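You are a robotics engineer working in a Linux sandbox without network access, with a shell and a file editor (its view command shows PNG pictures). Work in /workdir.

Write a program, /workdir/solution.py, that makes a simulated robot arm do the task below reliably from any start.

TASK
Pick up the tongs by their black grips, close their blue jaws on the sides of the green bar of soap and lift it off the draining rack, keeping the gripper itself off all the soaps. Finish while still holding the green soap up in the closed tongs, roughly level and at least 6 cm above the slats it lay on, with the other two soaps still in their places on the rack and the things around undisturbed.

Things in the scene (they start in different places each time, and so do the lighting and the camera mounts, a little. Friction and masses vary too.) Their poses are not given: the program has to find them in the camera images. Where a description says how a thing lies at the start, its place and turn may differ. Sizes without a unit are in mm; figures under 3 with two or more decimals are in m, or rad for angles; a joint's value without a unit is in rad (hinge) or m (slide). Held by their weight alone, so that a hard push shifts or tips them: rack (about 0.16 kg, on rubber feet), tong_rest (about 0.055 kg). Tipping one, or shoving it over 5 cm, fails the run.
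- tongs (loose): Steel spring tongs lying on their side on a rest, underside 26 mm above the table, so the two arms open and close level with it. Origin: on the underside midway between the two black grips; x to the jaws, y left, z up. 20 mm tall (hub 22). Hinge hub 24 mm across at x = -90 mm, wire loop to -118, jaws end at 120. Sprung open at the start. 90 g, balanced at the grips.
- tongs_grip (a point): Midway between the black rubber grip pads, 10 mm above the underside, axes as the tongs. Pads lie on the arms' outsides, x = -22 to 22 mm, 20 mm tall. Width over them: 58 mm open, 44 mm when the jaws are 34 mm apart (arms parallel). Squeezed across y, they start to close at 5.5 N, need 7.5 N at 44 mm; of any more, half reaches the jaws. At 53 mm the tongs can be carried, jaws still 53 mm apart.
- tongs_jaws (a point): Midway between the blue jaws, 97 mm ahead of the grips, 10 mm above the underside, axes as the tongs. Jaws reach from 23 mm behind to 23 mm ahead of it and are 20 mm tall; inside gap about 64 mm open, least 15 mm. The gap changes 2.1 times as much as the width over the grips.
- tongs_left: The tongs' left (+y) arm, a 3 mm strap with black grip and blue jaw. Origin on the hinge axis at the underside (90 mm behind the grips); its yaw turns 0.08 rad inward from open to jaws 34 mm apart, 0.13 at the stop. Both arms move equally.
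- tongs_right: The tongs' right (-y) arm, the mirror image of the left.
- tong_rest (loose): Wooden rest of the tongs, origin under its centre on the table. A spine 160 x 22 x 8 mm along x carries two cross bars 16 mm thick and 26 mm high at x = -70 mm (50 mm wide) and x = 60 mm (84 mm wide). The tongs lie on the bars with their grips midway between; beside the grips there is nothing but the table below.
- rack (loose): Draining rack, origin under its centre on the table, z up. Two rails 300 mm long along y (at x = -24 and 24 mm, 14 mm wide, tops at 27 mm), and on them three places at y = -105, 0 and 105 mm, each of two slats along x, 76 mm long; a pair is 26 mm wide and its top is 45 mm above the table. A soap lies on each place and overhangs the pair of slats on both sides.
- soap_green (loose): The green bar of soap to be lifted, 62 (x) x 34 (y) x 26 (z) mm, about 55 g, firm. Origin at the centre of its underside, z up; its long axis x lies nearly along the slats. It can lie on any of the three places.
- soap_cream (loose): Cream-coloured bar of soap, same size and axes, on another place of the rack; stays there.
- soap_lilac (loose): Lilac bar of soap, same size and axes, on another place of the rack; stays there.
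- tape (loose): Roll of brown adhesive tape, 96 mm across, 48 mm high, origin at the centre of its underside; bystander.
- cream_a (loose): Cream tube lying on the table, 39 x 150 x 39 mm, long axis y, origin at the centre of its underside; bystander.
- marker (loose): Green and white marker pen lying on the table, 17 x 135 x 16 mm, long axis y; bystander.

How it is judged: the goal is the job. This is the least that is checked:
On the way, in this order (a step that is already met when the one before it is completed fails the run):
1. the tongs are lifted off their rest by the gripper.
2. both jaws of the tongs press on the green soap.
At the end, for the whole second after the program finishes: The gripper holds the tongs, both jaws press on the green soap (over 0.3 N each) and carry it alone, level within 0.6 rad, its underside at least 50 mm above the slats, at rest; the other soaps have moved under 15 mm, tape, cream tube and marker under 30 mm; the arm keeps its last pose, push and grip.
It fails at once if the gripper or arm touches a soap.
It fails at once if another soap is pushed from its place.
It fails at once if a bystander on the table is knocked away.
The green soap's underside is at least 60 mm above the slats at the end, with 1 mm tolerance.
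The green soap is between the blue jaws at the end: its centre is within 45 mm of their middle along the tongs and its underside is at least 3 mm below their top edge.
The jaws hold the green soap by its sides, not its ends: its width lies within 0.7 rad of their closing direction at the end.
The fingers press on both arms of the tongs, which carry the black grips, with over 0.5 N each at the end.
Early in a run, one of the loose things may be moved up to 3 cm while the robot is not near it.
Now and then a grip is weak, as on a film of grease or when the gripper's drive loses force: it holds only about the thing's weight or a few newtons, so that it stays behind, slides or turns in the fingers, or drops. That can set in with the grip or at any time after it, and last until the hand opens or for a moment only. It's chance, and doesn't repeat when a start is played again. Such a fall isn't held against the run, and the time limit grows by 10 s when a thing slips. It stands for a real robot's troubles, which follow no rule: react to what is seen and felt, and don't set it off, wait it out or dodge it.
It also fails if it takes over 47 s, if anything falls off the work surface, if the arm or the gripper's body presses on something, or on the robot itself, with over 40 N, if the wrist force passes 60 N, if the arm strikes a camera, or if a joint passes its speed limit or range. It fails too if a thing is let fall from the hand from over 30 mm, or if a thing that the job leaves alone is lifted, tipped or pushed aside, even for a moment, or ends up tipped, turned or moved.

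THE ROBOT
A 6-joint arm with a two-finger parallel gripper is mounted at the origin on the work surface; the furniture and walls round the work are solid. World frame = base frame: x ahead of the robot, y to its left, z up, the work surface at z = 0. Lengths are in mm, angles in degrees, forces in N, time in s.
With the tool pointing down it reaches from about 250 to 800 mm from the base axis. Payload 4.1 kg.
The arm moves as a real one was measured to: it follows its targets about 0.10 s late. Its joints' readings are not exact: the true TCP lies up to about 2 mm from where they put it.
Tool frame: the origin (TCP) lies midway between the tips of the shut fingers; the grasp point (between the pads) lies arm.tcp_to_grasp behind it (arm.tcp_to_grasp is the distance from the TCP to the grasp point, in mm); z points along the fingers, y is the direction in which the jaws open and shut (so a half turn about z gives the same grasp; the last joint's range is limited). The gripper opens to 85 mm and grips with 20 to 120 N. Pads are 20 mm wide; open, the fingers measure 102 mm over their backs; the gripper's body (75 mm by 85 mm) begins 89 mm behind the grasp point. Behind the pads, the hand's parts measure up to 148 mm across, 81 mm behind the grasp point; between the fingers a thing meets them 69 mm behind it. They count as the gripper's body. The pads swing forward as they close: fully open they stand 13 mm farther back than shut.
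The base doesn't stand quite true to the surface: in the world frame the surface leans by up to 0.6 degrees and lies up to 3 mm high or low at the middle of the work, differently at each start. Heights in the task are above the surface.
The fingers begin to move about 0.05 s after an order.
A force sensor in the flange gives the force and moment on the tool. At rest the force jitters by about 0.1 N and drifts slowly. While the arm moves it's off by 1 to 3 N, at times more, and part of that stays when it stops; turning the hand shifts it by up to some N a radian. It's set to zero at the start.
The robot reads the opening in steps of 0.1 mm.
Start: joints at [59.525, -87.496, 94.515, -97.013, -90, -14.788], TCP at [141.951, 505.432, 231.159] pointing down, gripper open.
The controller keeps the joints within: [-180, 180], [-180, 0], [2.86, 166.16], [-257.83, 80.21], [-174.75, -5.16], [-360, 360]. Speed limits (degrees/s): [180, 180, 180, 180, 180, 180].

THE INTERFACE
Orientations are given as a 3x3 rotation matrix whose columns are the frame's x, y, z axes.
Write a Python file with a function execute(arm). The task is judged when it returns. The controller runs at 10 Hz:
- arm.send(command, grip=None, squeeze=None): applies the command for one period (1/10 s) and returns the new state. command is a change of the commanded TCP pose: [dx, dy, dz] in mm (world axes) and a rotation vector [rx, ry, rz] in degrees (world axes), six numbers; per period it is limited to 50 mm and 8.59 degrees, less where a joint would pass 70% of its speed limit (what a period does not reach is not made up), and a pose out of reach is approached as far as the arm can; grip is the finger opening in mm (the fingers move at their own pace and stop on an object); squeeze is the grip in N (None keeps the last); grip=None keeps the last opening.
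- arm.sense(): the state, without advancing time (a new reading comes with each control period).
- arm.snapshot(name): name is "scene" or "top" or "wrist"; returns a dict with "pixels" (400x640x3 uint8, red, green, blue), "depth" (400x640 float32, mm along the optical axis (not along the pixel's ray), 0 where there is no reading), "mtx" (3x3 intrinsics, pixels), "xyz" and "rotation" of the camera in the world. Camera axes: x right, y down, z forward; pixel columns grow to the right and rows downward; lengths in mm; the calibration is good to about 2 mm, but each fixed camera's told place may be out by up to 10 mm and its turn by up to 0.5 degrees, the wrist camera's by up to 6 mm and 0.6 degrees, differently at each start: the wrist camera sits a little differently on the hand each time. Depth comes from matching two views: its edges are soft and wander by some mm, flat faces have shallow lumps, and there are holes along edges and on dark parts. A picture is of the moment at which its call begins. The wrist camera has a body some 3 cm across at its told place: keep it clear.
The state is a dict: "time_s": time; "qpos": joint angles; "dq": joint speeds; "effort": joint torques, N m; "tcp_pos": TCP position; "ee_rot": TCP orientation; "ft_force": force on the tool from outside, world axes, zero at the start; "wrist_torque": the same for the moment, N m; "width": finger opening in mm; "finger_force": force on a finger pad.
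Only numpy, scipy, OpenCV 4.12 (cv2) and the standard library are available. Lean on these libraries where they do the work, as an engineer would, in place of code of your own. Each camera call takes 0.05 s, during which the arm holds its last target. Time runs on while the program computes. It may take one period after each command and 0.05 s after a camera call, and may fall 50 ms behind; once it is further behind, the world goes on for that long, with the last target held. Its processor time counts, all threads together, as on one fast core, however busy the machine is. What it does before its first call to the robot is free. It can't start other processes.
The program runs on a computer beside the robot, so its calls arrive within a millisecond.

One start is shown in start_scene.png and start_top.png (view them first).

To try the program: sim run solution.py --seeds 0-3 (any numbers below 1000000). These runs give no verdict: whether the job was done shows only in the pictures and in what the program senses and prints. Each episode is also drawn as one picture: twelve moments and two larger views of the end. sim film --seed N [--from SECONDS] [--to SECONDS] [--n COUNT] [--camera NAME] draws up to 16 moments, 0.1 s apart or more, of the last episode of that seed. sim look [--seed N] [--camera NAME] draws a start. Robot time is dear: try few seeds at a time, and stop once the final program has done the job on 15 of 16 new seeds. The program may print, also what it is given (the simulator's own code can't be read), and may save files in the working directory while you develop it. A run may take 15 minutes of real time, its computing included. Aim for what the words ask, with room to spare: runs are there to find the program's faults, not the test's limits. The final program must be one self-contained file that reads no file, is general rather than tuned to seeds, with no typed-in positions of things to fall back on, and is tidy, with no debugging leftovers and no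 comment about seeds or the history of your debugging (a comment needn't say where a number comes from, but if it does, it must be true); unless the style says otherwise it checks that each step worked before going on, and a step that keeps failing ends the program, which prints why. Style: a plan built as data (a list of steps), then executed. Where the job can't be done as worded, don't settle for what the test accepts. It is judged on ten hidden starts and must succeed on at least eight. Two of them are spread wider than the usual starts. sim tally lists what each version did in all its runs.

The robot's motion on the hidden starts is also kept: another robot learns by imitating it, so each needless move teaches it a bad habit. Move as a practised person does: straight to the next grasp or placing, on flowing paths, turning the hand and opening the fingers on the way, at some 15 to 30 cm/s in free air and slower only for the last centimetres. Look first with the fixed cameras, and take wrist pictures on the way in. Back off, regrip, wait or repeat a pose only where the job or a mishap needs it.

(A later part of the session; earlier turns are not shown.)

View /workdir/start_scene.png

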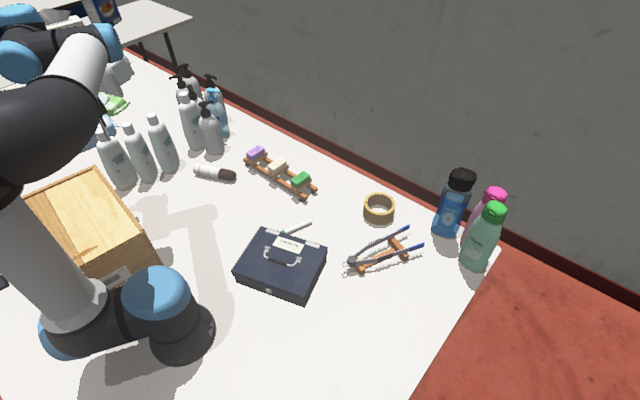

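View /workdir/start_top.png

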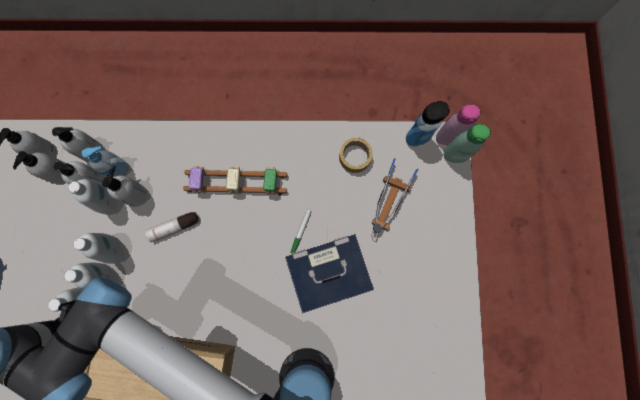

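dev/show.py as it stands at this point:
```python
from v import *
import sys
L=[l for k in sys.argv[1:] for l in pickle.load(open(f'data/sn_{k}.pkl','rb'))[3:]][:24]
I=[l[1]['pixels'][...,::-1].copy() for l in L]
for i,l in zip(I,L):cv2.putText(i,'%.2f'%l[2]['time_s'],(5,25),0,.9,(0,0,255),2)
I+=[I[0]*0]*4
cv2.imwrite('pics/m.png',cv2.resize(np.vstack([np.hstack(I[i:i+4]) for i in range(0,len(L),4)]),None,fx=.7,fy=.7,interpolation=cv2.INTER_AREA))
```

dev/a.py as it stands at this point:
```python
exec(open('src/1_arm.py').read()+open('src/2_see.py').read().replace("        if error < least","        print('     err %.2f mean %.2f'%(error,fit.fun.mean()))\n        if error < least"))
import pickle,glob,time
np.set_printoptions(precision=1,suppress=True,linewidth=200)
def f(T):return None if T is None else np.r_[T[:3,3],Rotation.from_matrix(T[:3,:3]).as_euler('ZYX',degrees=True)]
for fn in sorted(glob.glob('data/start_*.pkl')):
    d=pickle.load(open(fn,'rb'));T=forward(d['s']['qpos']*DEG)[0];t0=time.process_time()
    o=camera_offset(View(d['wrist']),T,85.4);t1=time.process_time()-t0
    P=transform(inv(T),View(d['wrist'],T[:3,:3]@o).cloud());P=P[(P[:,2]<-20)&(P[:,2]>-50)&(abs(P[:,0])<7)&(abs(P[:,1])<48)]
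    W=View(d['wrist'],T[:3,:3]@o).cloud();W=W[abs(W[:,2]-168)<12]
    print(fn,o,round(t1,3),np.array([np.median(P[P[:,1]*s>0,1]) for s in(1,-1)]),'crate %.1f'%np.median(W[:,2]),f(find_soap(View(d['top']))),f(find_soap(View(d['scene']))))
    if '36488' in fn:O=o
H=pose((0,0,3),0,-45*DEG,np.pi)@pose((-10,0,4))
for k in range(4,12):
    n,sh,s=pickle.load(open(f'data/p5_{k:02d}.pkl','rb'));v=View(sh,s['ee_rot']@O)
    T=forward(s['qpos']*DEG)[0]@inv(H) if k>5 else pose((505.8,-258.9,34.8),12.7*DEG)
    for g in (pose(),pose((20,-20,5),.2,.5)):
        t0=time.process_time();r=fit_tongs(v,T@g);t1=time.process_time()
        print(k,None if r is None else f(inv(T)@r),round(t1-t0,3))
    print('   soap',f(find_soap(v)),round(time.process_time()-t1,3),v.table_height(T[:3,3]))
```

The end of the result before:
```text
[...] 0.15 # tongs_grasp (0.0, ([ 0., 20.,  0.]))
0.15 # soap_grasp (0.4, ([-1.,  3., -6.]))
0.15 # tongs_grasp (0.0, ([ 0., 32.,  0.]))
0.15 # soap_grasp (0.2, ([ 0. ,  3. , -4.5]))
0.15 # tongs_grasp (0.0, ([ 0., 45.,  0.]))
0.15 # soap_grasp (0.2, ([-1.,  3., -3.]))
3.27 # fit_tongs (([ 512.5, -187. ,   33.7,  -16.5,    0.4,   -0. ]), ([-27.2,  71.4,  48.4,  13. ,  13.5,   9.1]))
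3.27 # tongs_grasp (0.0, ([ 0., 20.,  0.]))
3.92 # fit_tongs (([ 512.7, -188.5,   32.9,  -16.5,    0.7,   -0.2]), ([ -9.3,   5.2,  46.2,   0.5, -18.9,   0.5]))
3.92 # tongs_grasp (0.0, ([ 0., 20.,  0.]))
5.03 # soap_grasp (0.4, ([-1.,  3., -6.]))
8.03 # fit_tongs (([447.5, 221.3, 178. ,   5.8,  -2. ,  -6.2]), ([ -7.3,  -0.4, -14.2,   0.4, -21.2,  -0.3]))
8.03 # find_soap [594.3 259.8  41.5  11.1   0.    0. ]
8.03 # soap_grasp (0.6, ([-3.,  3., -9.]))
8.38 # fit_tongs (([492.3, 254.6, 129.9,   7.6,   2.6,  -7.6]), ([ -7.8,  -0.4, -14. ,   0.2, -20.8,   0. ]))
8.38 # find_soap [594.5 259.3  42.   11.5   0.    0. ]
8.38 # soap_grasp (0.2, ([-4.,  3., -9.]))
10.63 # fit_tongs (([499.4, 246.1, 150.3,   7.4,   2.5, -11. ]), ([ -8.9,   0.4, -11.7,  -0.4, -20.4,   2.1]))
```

```bash
cd /workdir; python3 dev/show.py 54537 60267 40105 28073; cat data/log_40105.txt
```

View /workdir/pics/m.png

View /workdir/pics/film_22_3.png

```text
0.05 # camera_offset [-2.5 -0.7  6.4]
0.15 # spot_tongs [ 583.2 -228.9   26.     0.1    0.     0. ]
0.15 # find_soap [664.1 -28.2  44.4  -0.3   0.    0. ]
0.15 # tongs_grasp (0.0, ([ 0., 20.,  0.]))
0.15 # soap_grasp (2.0, ([ -2. ,   3. , -13.5]))
0.15 # tongs_grasp (0.0, ([ 0., 32.,  0.]))
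0.15 # soap_grasp (3.3, ([ -5.,   3., -15.]))
0.15 # tongs_grasp (0.1, ([ 0., 45.,  0.]))
0.15 # soap_grasp (2.5, ([7. , 3. , 4.5]))
0.33 [142.4 504.6 231. ] [ 59.4 -87.6  94.7 -97.1 -90.  -14.8] [-0.1 -0.3 -0.6] w 80.6 f 0.0 gap 82.2 v 37 3
0.42 [144.7 500.  230.4] [ 58.9 -88.2  95.4 -97.4 -89.9 -15. ] [-0.3  1.  -1.4] w 80.0 f 0.0 gap 80.6 v 110 9
0.53 [150.2 489.4 229. ] [ 57.6 -89.7  97.2 -98.  -89.7 -15.3] [-0.3  0.2 -0.2] w 80.0 f 0.0 gap 76.9 v 184 16
0.62 [159.  472.2 226.8] [ 55.4 -92.   99.9 -99.  -89.3 -15.9] [-0.6  0.8  0.3] w 80.0 f 0.0 gap 70.9 v 257 22
0.72 [170.5 449.6 223.8] [  52.3  -95.   103.4 -100.1  -88.9  -16.9] [ 0.1  1.1 -0.9] w 80.0 f 0.0 gap 62.9 v 288 25
0.82 [183.2 424.4 220.3] [  48.6  -98.3  107.  -101.2  -88.3  -18.1] [ 0.2  0.6 -1.9] w 80.0 f 0.0 gap 53.9 v 288 26
0.93 [196.  398.9 216.6] [  44.7 -101.5  110.5 -102.2  -87.8  -19.6] [ 0.1 -0.6 -1.1] w 80.0 f 0.0 gap 44.8 v 288 26
1.02 [208.7 373.3 212.8] [  40.4 -104.7  113.7 -103.   -87.2  -21.4] [-0.   0.4 -0.3] w 80.0 f 0.0 gap 35.9 v 288 27
1.12 [221.6 347.8 208.8] [  35.8 -107.7  116.6 -103.6  -86.5  -23.4] [ 0.5 -0.5 -1.8] w 80.0 f 0.0 gap 27.5 v 288 27
1.23 [234.5 322.5 204.7] [  30.9 -110.5  119.2 -104.1  -85.8  -25.6] [-0.1 -1.  -0.8] w 80.0 f 0.0 gap 19.7 v 288 27
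1.32 [247.6 297.2 200.4] [  25.7 -113.   121.5 -104.3  -85.1  -28.1] [ 0.  -0.6  0.2] w 80.0 f 0.0 gap 13.0 v 288 27
1.43 [261.1 272.2 196. ] [  20.3 -115.1  123.5 -104.4  -84.3  -30.8] [ 0.8 -0.8  0.3] w 80.0 f 0.0 gap 7.6 v 288 27
1.52 [275.  247.6 191.2] [  14.9 -116.4  124.9 -104.3  -83.6  -33.5] [-0.6 -1.8 -0.8] w 80.0 f 0.0 gap 3.9 v 288 26
1.62 [289.8 223.5 186.2] [   9.6 -116.8  125.6 -104.   -82.9  -36.2] [-0.7 -1.1 -0.4] w 80.0 f 0.0 gap 1.9 v 288 26
1.73 [305.8 200.2 180.9] [   4.7 -115.9  125.6 -103.5  -82.5  -38.7] [ 1.  -1.9  0.7] w 80.0 f 0.0 gap 1.4 v 288 28
1.82 [323.  177.9 175.3] [   0.7 -113.5  124.5 -102.9  -82.5  -40.5] [-0.4 -0.9 -0.1] w 80.0 f 0.0 gap 1.9 v 288 31
1.93 [341.3 156.6 169.2] [  -2.4 -110.   122.6 -102.1  -83.1  -41.6] [ 0.3 -1.4 -0.9] w 80.0 f 0.0 gap 2.7 v 288 32
2.02 [360.1 135.8 162.9] [  -4.9 -105.7  120.1 -101.2  -84.1  -42.2] [-0.7 -0.7 -0.4] w 80.0 f 0.0 gap 3.6 v 288 33
2.12 [379.4 115.4 156.3] [  -6.8 -101.1  117.1 -100.1  -85.2  -42.3] [-0.2 -1.  -0.4] w 80.0 f 0.0 gap 3.1 v 288 34
2.23 [398.8  95.2 149.6] [ -8.5 -96.4 113.7 -98.8 -86.5 -42.1] [ 0.5 -1.  -0.5] w 80.0 f 0.0 gap 2.3 v 288 34
2.33 [418.3  75.2 142.7] [ -9.9 -91.6 109.9 -97.2 -87.8 -41.6] [ 1.  -0.7 -0.9] w 80.0 f 0.0 gap 1.9 v 288 33
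2.42 [437.8  55.1 135.7] [-11.2 -86.8 105.9 -95.5 -89.  -41. ] [ 0.5 -1.9 -0.3] w 80.0 f 0.0 gap 1.7 v 288 32
2.52 [457.1  34.9 128.7] [-12.4 -82.1 101.6 -93.5 -90.3 -40.2] [-0.7 -1.5 -0.6] w 80.0 f 0.0 gap 1.6 v 288 30
2.62 [476.2  14.4 121.7] [-13.7 -77.6  97.3 -91.5 -91.4 -39.4] [ 1.4 -1.1 -2.3] w 80.0 f 0.0 gap 1.6 v 288 28
2.73 [494.9  -6.4 114.8] [-15.  -73.3  92.9 -89.5 -92.3 -38.6] [ 1.2 -1.2 -1.4] w 80.0 f 0.0 gap 1.6 v 288 25
2.83 [512.9 -27.9 108.1] [-16.4 -69.4  88.6 -87.8 -93.  -37.8] [ 0.2 -0.2 -0.8] w 80.0 f 0.0 gap 1.6 v 288 23
2.92 [530.1 -50.1 101.8] [-18.  -66.   84.8 -86.6 -93.4 -37.2] [ 0.5 -1.6 -2.3] w 80.0 f 0.0 gap 1.6 v 287 22
3.02 [545.8 -73.5  96.3] [-19.8 -63.6  82.1 -86.5 -93.3 -36.7] [ 0.7 -1.8 -1.5] w 80.0 f 0.0 gap 1.5 v 284 31
3.12 [558.6 -98.3  92.3] [-22.2 -62.9  81.5 -88.8 -92.6 -36.6] [-0.3 -0.7 -2.4] w 80.0 f 0.0 gap 1.5 v 276 53
3.23 [ 567.3 -123.6   91. ] [-25.  -64.3  83.9 -93.8 -91.1 -37. ] [ 1.  -3.2 -1.5] w 80.0 f 0.0 gap 1.6 v 234 64
3.33 [ 572.3 -146.3   91.7] [ -27.9  -67.    88.1 -100.7  -89.2  -37.5] [ 0.6 -2.4 -0.7] w 80.0 f 0.0 gap 2.1 v 199 64
3.42 [ 574.9 -166.2   92.9] [ -30.6  -70.    93.1 -108.2  -87.1  -38. ] [-0.4 -1.3 -0.4] w 80.0 f 0.0 gap 3.0 v 181 64
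3.48 # fit_tongs (([ 578.7, -217.6,   29.6,    0. ,   -0.6,    0.2]), ([-3.1, 51.7, 63.1,  7.4,  2.7,  5.1]))
3.48 # tongs_grasp (5.0, ([ 0., 20.,  2.]))
3.58 [ 576.2 -185.3   93.6] [ -33.6  -73.1   98.9 -117.   -84.4  -38.6] [ 0.6 -0.9  0.3] w 80.0 f 0.0 gap 4.5 v 142 64
3.67 [ 575.9 -197.9   91.4] [ -36.   -75.2  103.9 -124.5  -81.8  -38.9] [-0.4 -2.  -0.8] w 80.0 f 0.0 gap 6.2 v 129 57
3.77 [ 574.9 -209.5   86.9] [ -38.3  -76.7  108.8 -132.2  -79.1  -39. ] [-0.1 -2.9  0.5] w 80.0 f 0.0 gap 8.2 v 117 44
3.88 [ 573.4 -217.    78.9] [ -40.1  -77.1  112.7 -138.5  -77.   -39. ] [-0.6 -2.3 -0.4] w 80.0 f 0.0 gap 10.0 v 113 18
3.92 # fit_tongs (([ 580.8, -218.5,   29. ,    0. ,   -0.3,    0.5]), ([ -7.1,   1.9,  49.9,   0.2, -17.9,   1.3]))
3.92 # tongs_grasp (3.8, ([ 0., 20.,  4.]))
4.03 [ 572.8 -218.8   66.5] [ -41.1  -76.4  114.9 -142.3  -75.4  -39. ] [-0.3 -2.   0.9] w 80.0 f 0.0 gap 11.3 v 149 24
4.12 [ 573.6 -218.    54.3] [ -41.6  -75.   115.1 -143.   -74.2  -39.2] [ 0.3 -2.8 -0.7] w 80.0 f 0.0 gap 12.1 v 110 0
4.22 [ 573.7 -217.8   43.4] [ -41.7  -73.9  115.7 -144.5  -74.   -39.2] [ 0.1 -2.2 -0.4] w 80.0 f 0.0 gap 12.3 v 89 0
4.33 [ 573.7 -217.6   34.6] [ -41.7  -73.   116.1 -145.8  -74.   -39.2] [-0.4 -2.5 -1. ] w 80.0 f 0.0 gap 12.4 v 71 0
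4.42 [ 573.7 -217.6   27.6] [ -41.7  -72.3  116.5 -146.9  -73.9  -39.2] [-0.1 -1.6 -0. ] w 80.0 f 0.0 gap 12.5 v 57 0
4.53 [ 573.7 -217.6   22.3] [ -41.7  -71.8  116.8 -147.7  -73.9  -39.2] [ 0.1 -2.3  0.3] w 80.0 f 0.0 gap 12.6 v 36 0
4.62 [ 573.7 -217.6   18.6] [ -41.7  -71.4  116.9 -148.3  -73.9  -39.2] [-0.2 -0.9 -0.1] w 80.0 f 0.0 gap 12.6 v 23 0
4.72 [ 573.7 -217.5   16.7] [ -41.7  -71.2  117.  -148.6  -73.9  -39.2] [-0.1 -1.6 -0.8] w 74.0 f 0.0 gap 12.6 v 0 0
4.83 [ 573.7 -217.6   16.4] [ -41.7  -71.1  117.  -148.6  -73.9  -39.2] [-0.4 -1.4  0.1] w 59.1 f 0.2 gap 12.6 v 0 0
4.92 [ 574.2 -217.7   17. ] [ -41.7  -71.2  117.  -148.7  -73.9  -39.2] [-0.4 -1.   5.5] w 54.7 f 7.4 gap 12.6 v 0 0
5.03 [ 574.2 -217.7   17. ] [ -41.7  -71.2  117.  -148.7  -73.9  -39.2] [-0.4 -1.4  5.2] w 54.7 f 7.3 gap 12.6 v 0 0
5.03 # soap_grasp (3.1, ([ -2.,  12., -15.]))
5.12 [ 573.8 -217.6   17.6] [ -41.7  -71.3  117.  -148.5  -73.9  -39.2] [ 0.3 -1.9 -1.9] w 54.6 f 6.6 gap 12.6 v 38 0
5.22 [ 573.5 -217.4   22.1] [ -41.7  -71.8  116.8 -147.7  -74.   -39.2] [ 0.1 -2.4 -2.6] w 54.6 f 6.6 gap 12.6 v 100 0
5.33 [ 573.5 -217.5   32.6] [ -41.7  -72.9  116.2 -146.   -73.9  -39.2] [ 0.3 -2.7 -2.1] w 54.6 f 6.6 gap 12.5 v 150 0
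5.42 [ 574.1 -217.2   46.6] [ -41.6  -74.2  115.2 -143.6  -74.1  -39.1] [-0.5 -1.6 -1.2] w 54.6 f 6.6 gap 12.1 v 138 7
5.53 [ 577.2 -214.3   59.6] [ -40.6  -74.9  113.  -139.8  -75.1  -38.4] [-0.8 -2.3 -2. ] w 54.6 f 6.6 gap 10.9 v 163 32
5.62 [ 585.4 -206.1   70.9] [ -38.2  -74.3  108.5 -133.7  -77.6  -36.5] [-0.9 -2.9 -0.9] w 54.6 f 6.6 gap 8.4 v 199 51
5.72 [ 597.7 -192.3   79. ] [ -34.7  -72.1  102.1 -125.9  -81.1  -33.6] [-1.1 -3.6  0.8] w 54.6 f 6.6 gap 5.4 v 238 62
5.83 [ 611.6 -173.8   84.7] [ -30.6  -68.8   94.5 -117.3  -84.9  -30. ] [ 0.8 -2.6 -1.9] w 54.6 f 6.6 gap 3.1 v 253 60
5.92 [ 624.  -153.    89.3] [ -26.7  -65.4   87.5 -109.6  -88.3  -26.4] [ 0.  -1.  -1.5] w 54.6 f 6.6 gap 1.9 v 225 42
6.03 [ 631.7 -132.6   94.2] [ -23.4  -63.2   82.9 -104.5  -90.9  -23.2] [ 0.7 -2.1 -2.6] w 54.6 f 6.6 gap 1.5 v 206 23
6.12 [ 633.5 -112.4  101.1] [ -20.7  -63.2   81.7 -102.8  -92.8  -20.5] [ 1.5 -3.5 -2.8] w 54.6 f 6.6 gap 1.5 v 235 22
6.22 [629.7 -90.7 111. ] [ -18.3  -65.4   83.9 -104.4  -94.2  -18.2] [ 0.5 -2.6 -2.4] w 54.6 f 6.6 gap 1.6 v 282 37
6.33 [620.7 -67.3 122.6] [ -15.9  -69.3   88.6 -108.4  -95.4  -15.9] [ 0.2 -1.8 -1.2] w 54.6 f 6.6 gap 1.8 v 281 43
6.38 # fit_tongs (([631.4, -66.3, 131.6,  -1.4,  22.3,  -8.6]), ([ -6.5,   0.7, -12.4,  -1.7, -20. ,   3.7]))
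6.38 # find_soap None
6.47 [606.4 -43.3 133. ] [ -13.4  -74.1   94.8 -113.9  -96.7  -13.8] [ 1.1 -4.2 -1.4] w 54.6 f 6.6 gap 2.2 v 233 36
6.58 [593.6 -28.3 135.4] [ -11.7  -77.4   99.6 -118.3  -97.7  -12.5] [ 0.5 -1.2 -0.5] w 54.6 f 6.6 gap 2.7 v 182 27
6.67 [581.1 -17.3 132.5] [ -10.4  -79.9  104.1 -122.5  -98.6  -11.7] [-0.5 -0.5 -0.5] w 54.6 f 6.6 gap 3.2 v 135 14
6.78 [572.7 -13.7 123.6] [ -10.   -80.9  107.4 -125.8  -99.   -11.5] [-0.6 -0.6 -0.6] w 54.6 f 6.6 gap 3.4 v 132 0
6.83 # fit_tongs (([582.3, -11.6, 134.1,  -1.8,  12.5, -14. ]), ([ -7.1,   0.7, -12.5,  -1.7, -20.1,   3.5]))
6.83 # find_soap [664.  -20.4  40.4   1.    0.    0. ]
6.83 # soap_grasp (0.3, ([ -2.,  12., -15.]))
6.92 [568.7 -14.8 109.8] [ -10.   -80.7  109.6 -128.7  -99.3  -11.8] [ 0.5 -2.4 -0.2] w 54.6 f 6.6 gap 3.4 v 156 12
7.03 [566.  -14.1  97.3] [  -9.8  -80.1  111.2 -131.1  -99.7  -12.2] [ 0.4 -2.  -2.3] w 54.6 f 6.6 gap 3.7 v 96 0
7.12 [564.  -15.8  88. ] [ -10.   -79.7  112.3 -132.8  -99.7  -12.5] [ 0.6 -1.9 -2.5] w 54.6 f 6.6 gap 3.6 v 77 0
7.22 [562.4 -17.7  80.8] [ -10.2  -79.3  113.1 -134.   -99.7  -12.8] [ 1.2 -1.5 -1.7] w 54.6 f 6.6 gap 3.5 v 62 0
7.33 [561.1 -19.2  75. ] [ -10.4  -79.   113.8 -135.   -99.6  -13. ] [ 0.2 -2.2 -1.3] w 54.6 f 6.6 gap 3.4 v 50 0
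7.42 [560.1 -20.4  70.6] [ -10.5  -78.8  114.3 -135.8  -99.6  -13.1] [-0.1 -1.6 -1.7] w 54.6 f 6.6 gap 3.3 v 28 0
7.53 [559.6 -21.   68.4] [ -10.6  -78.6  114.5 -136.1  -99.6  -13.2] [ 0.5 -2.2 -1.8] w 54.6 f 6.6 gap 3.3 v 0 0
7.62 [559.6 -21.1  68.1] [ -10.6  -78.6  114.6 -136.2  -99.6  -13.2] [ 0.7 -2.3 -1.6] w 50.4 f 7.7 gap 3.3 v 0 0
7.72 [559.6 -21.1  68.1] [ -10.6  -78.6  114.6 -136.2  -99.6  -13.2] [ 0.4 -2.5 -1.2] w 46.4 f 10.7 gap 3.3 v 0 0
7.83 [559.6 -21.   68.1] [ -10.6  -78.6  114.6 -136.2  -99.6  -13.2] [ 0.9 -1.7 -0.8] w 42.8 f 31.9 gap 3.3 v 0 0
7.92 [559.6 -21.   68.1] [ -10.6  -78.6  114.6 -136.2  -99.6  -13.2] [ 0.6 -1.9 -0.8] w 42.2 f 41.2 gap 3.3 v 0 0
8.03 [559.6 -21.   68.1] [ -10.6  -78.6  114.6 -136.2  -99.6  -13.2] [ 0.7 -1.4 -0.4] w 42.2 f 41.2 gap 3.3 v 0 0
8.12 [559.5 -21.   68.9] [ -10.6  -78.7  114.5 -136.1  -99.6  -13.2] [ 0.4 -2.  -2. ] w 42.2 f 41.1 gap 3.3 v 34 0
8.22 [559.4 -21.   72.7] [ -10.6  -79.   114.2 -135.4  -99.6  -13.2] [-0.  -1.3 -3.1] w 42.2 f 41.1 gap 3.2 v 72 0
8.32 [559.4 -21.   80.2] [ -10.6  -79.7  113.7 -134.2  -99.6  -13.2] [-0.  -2.2 -2.9] w 42.2 f 41.1 gap 3.1 v 105 0
8.43 [559.4 -21.1  91.6] [ -10.6  -80.6  112.8 -132.4  -99.6  -13.2] [ 0.1 -2.6 -2.5] w 42.2 f 41.1 gap 3.0 v 154 0
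8.53 [559.5 -21.1 107.9] [ -10.6  -81.8  111.4 -129.9  -99.6  -13.2] [ 0.6 -2.  -3. ] w 42.2 f 41.1 gap 2.8 v 214 0
8.62 [559.8 -21.1 127.8] [ -10.6  -83.1  109.7 -126.9  -99.6  -13.2] [ 0.2 -1.5 -1.6] w 42.2 f 41.1 gap 2.6 v 176 0
8.72 [559.9 -21.1 144.3] [ -10.6  -84.1  108.2 -124.4  -99.6  -13.2] [ 0.7 -1.5 -1.8] w 42.2 f 41.1 gap 2.5 v 106 0
8.82 [559.9 -21.1 154.1] [ -10.6  -84.7  107.3 -122.9  -99.6  -13.2] [-0.2 -1.7 -1.8] w 42.2 f 41.1 gap 2.4 v 35 0
8.93 [559.7 -21.1 157.6] [ -10.6  -84.9  107.  -122.4  -99.6  -13.2] [ 0.1 -2.1 -1.9] w 42.2 f 41.1 gap 2.4 v 0 0
8.97 # fit_tongs (([569.7, -18.7, 165.7,  -2.3,  12.1, -14.8]), ([ -7.9,  -0.2, -10.4,  -0.4, -20.5,   3. ]))
```

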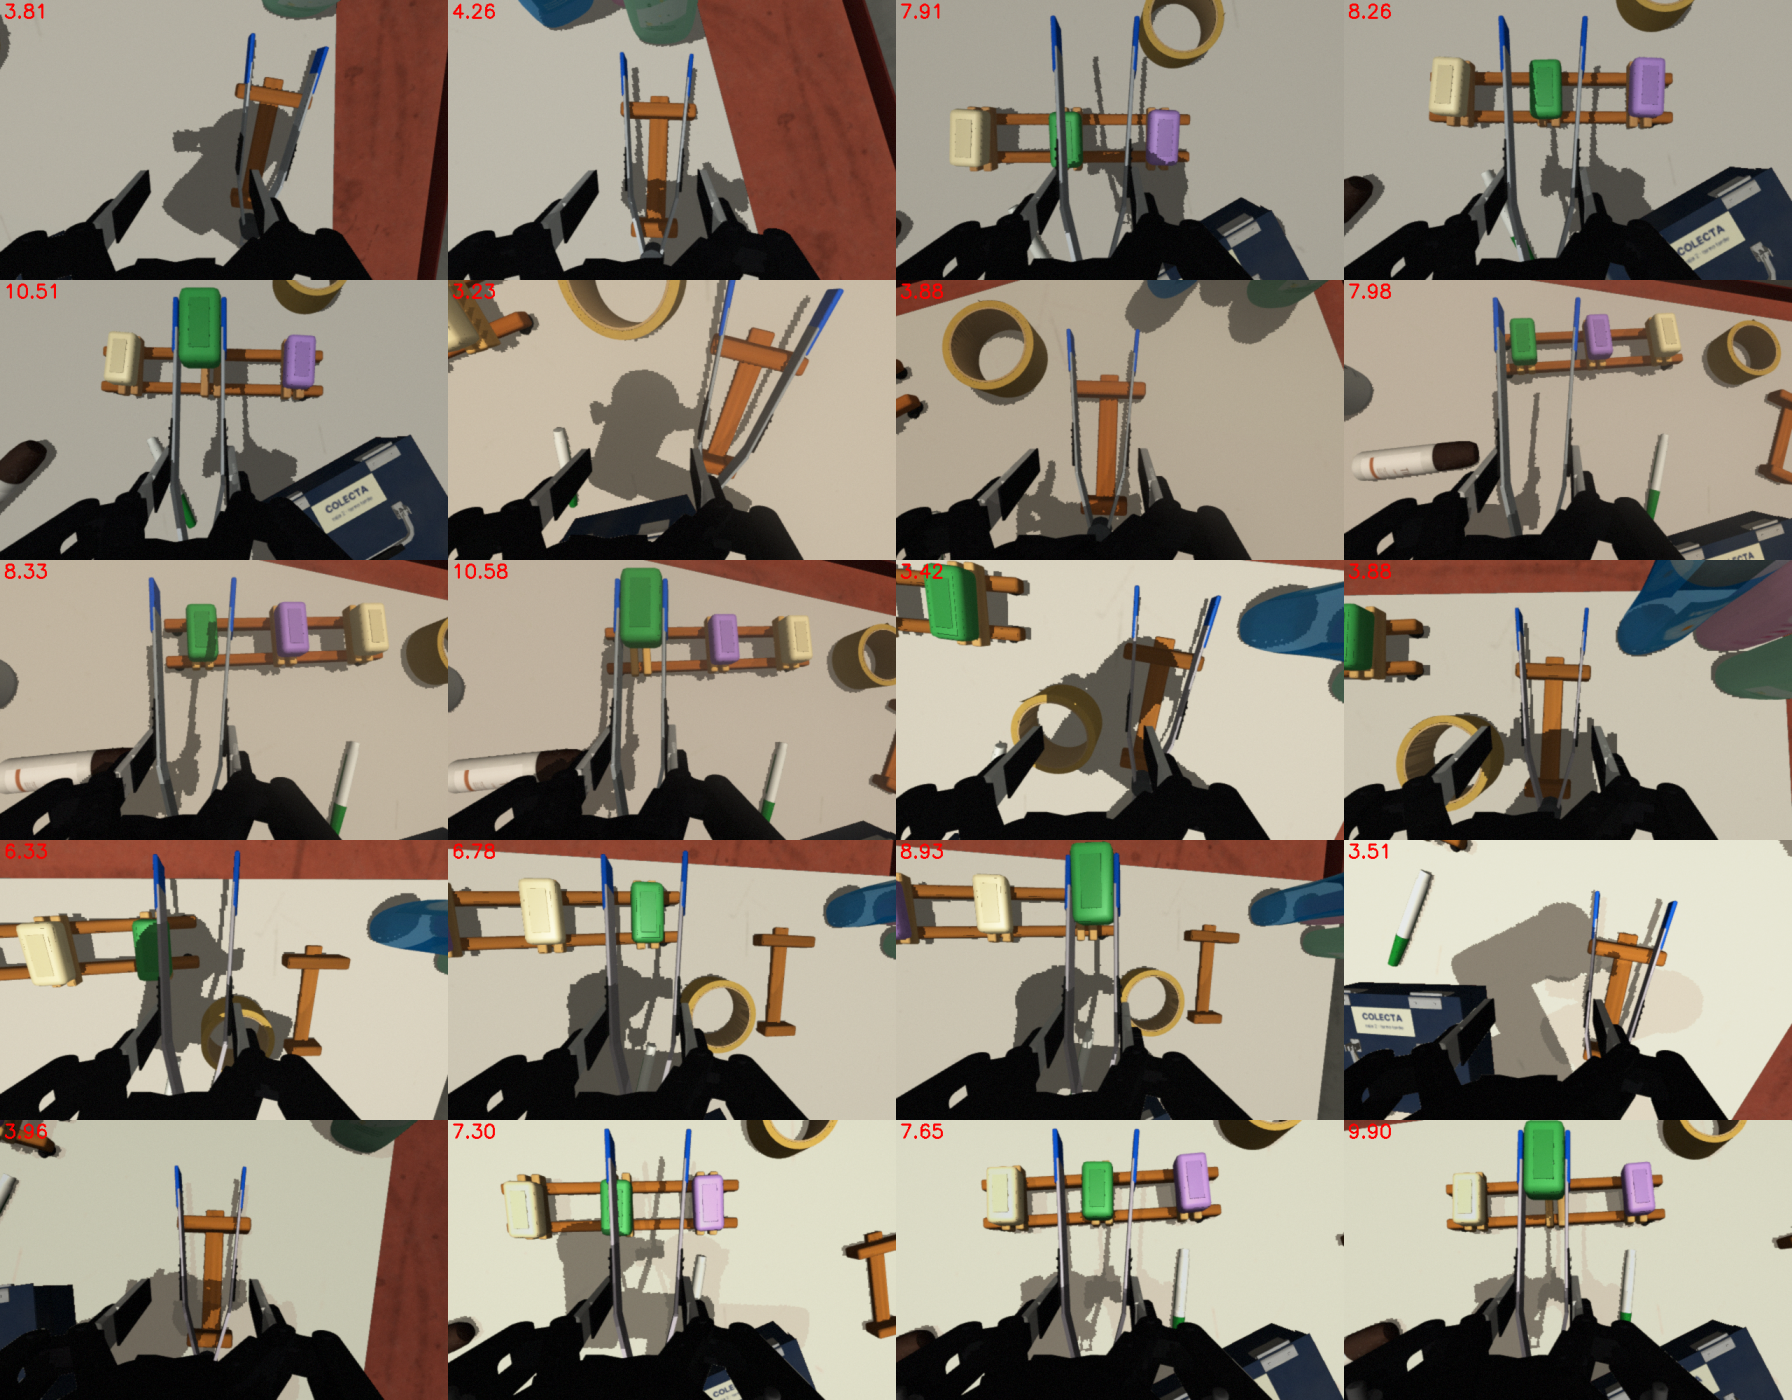

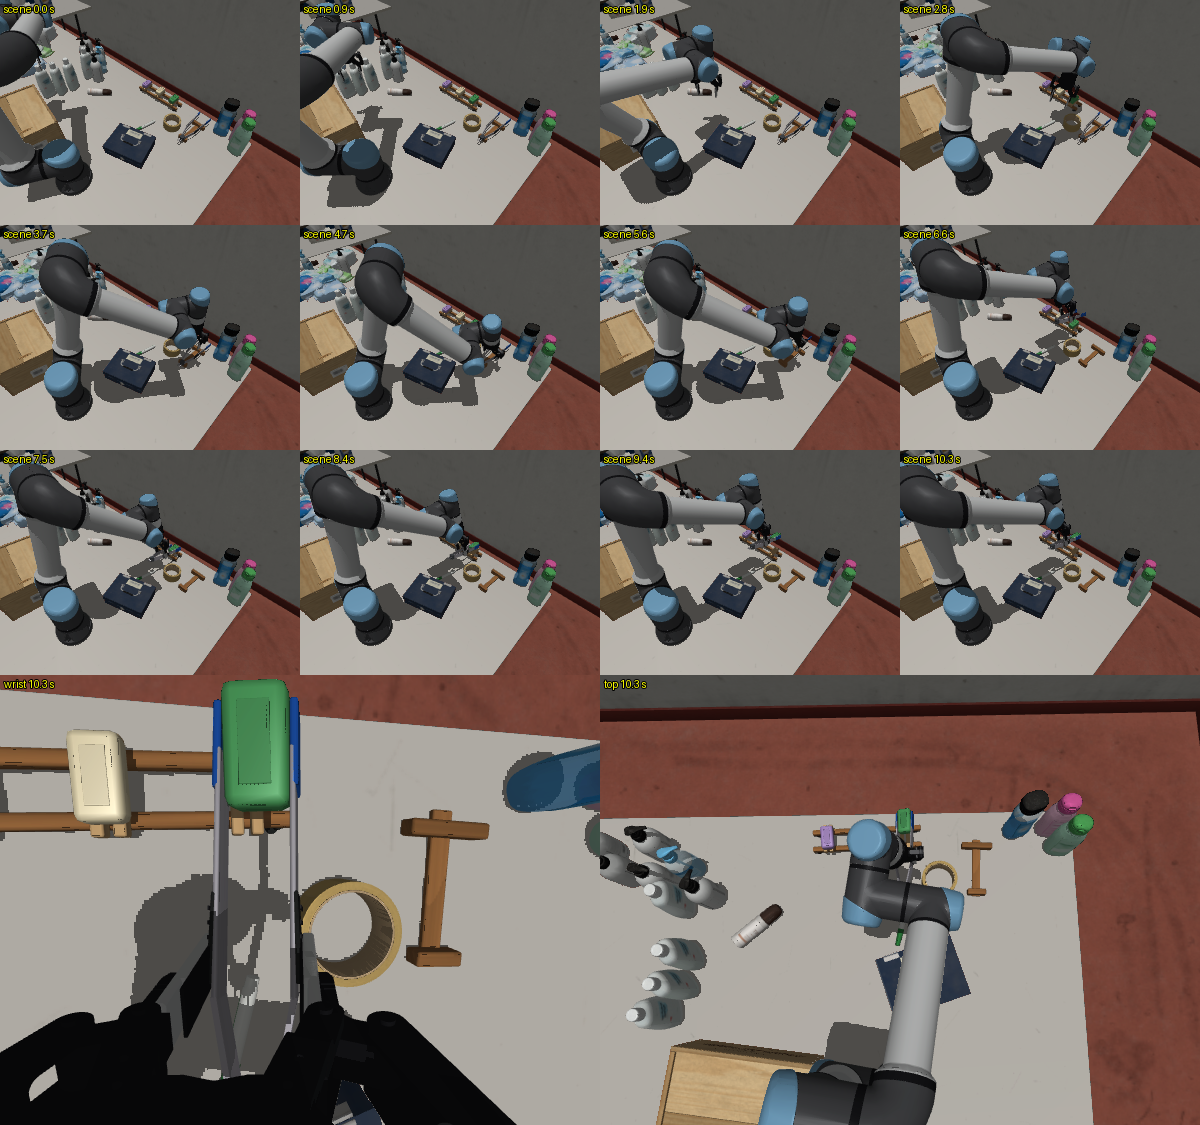

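```bash
cd /workdir; for f in data/log_*.txt; do echo $f $(grep camera_off $f|cut -c8-); grep fit_tongs $f | sed -n 2p|cut -c1-60; grep find_soap $f | tail -1; grep -v '#' $f | tr -d '[]' | sort -k2 -n | tail -1|cut -c1-40; done
cat > dev/a.py <<'E'
exec(open('src/1_arm.py').read()+open('src/2_see.py').read())
import pickle,glob
rows=[]
for fn in sorted(glob.glob('data/start_*.pkl')):
    d=pickle.load(open(fn,'rb'));T=forward(d['s']['qpos']*DEG)[0]
    o=camera_offset(View(d['wrist']),T,85.4);v=View(d['wrist'],T[:3,:3]@o)
    m=np.zeros((400,640),bool);m[380:398,190:290]=1
    print(o.round(1),np.median(transform(inv(T),v.cloud(m)),0).round(1))
    P=transform(inv(T),v.cloud());P=P[(P[:,2]<10)&(P[:,2]>-70)&(abs(P[:,0])<20)&(abs(P[:,1]+44)<4)]
    im=np.full((640,320,3),255,'u1');im[::80]=180;im[:,::80]=180
    for p in P:cv2.circle(im,(int(160+8*p[0]),int(560+8*p[2])),1,(0,0,0),-1)
    rows.append(im)
cv2.imwrite('pics/m.png',np.hstack(rows[:5]))
E
python3 dev/a.py
```

View /workdir/pics/m.png

```text
data/log_28073.txt camera_offset [-6.5 -1.8 0.1]
4.01 # fit_tongs (([ 420. , -293.6,   31. ,    9.4,    0.2, 
7.70 # find_soap [576.9  70.2  44.8  -8.2   0.    0. ]
6.70  558.8 -108.7  152.1 -21.7 -62.7  7
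data/log_36488.txt camera_offset [ 2. -1.5 1.7]
4.02 # fit_tongs (([ 502. , -260.2,   31.7,   12.9,    0.6, 
8.47 # find_soap [578.4 201.6  46.1 -12.6   0.    0. ]
6.57  562.7 -114.1  167.1 -23.3 -63.4  7
data/log_40105.txt camera_offset [-2.5 -0.7 6.4]
3.92 # fit_tongs (([ 580.8, -218.5,   29. ,    0. ,   -0.3, 
6.83 # find_soap [664.  -20.4  40.4   1.    0.    0. ]
6.12  633.5 -112.4  101.1  -20.7  -63.2 
data/log_54537.txt camera_offset [ 1.3 -2.2 5.6]
4.31 # fit_tongs (([ 465.6, -392.7,   32.5,  -14.1,    0.3, 
8.31 # find_soap [517.7  81.8  45.3 -10.    0.    0. ]
7.21  606.7 -100.7  103.9 -19.2 -64.4  8
data/log_60016.txt camera_offset [-2.9 -0.7 -1.1]
4.20 # fit_tongs (([ 455.6, -359.6,   37.2,    5.8,    0.7, 
8.80 # find_soap [580.4 279.8  46.  -11.7   0.    0. ]
6.80  539.7 -128.3  156.5  -21.6  -63.  
data/log_60267.txt camera_offset [0.6 3.5 4.2]
3.92 # fit_tongs (([ 512.7, -188.5,   32.9,  -16.5,    0.7, 
8.38 # find_soap [594.5 259.3  42.   11.5   0.    0. ]
6.38  578.2 -111.6  147.8 -23.5 -63.5  7
[-6.5 -1.8  0.1] [  10.2    1.9 -127.9]
[ 1.7 -1.5  1.7] [   9.4   -0.4 -116.1]
[-2.5 -0.7  6.4] [   9.4    2.  -115.8]
[-1.8  0.7  5.4] [  10.5    3.6 -117.7]
[-1.8 -2.2  7.5] [   9.9    0.2 -114.5]
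[ 1.3 -2.2  5.6] [   9.7   -1.1 -112.9]
[-2.9 -0.7 -1.1] [  10.8    1.6 -126.2]
[0.6 3.5 4.2] [  10.1    4.6 -115.7]
```

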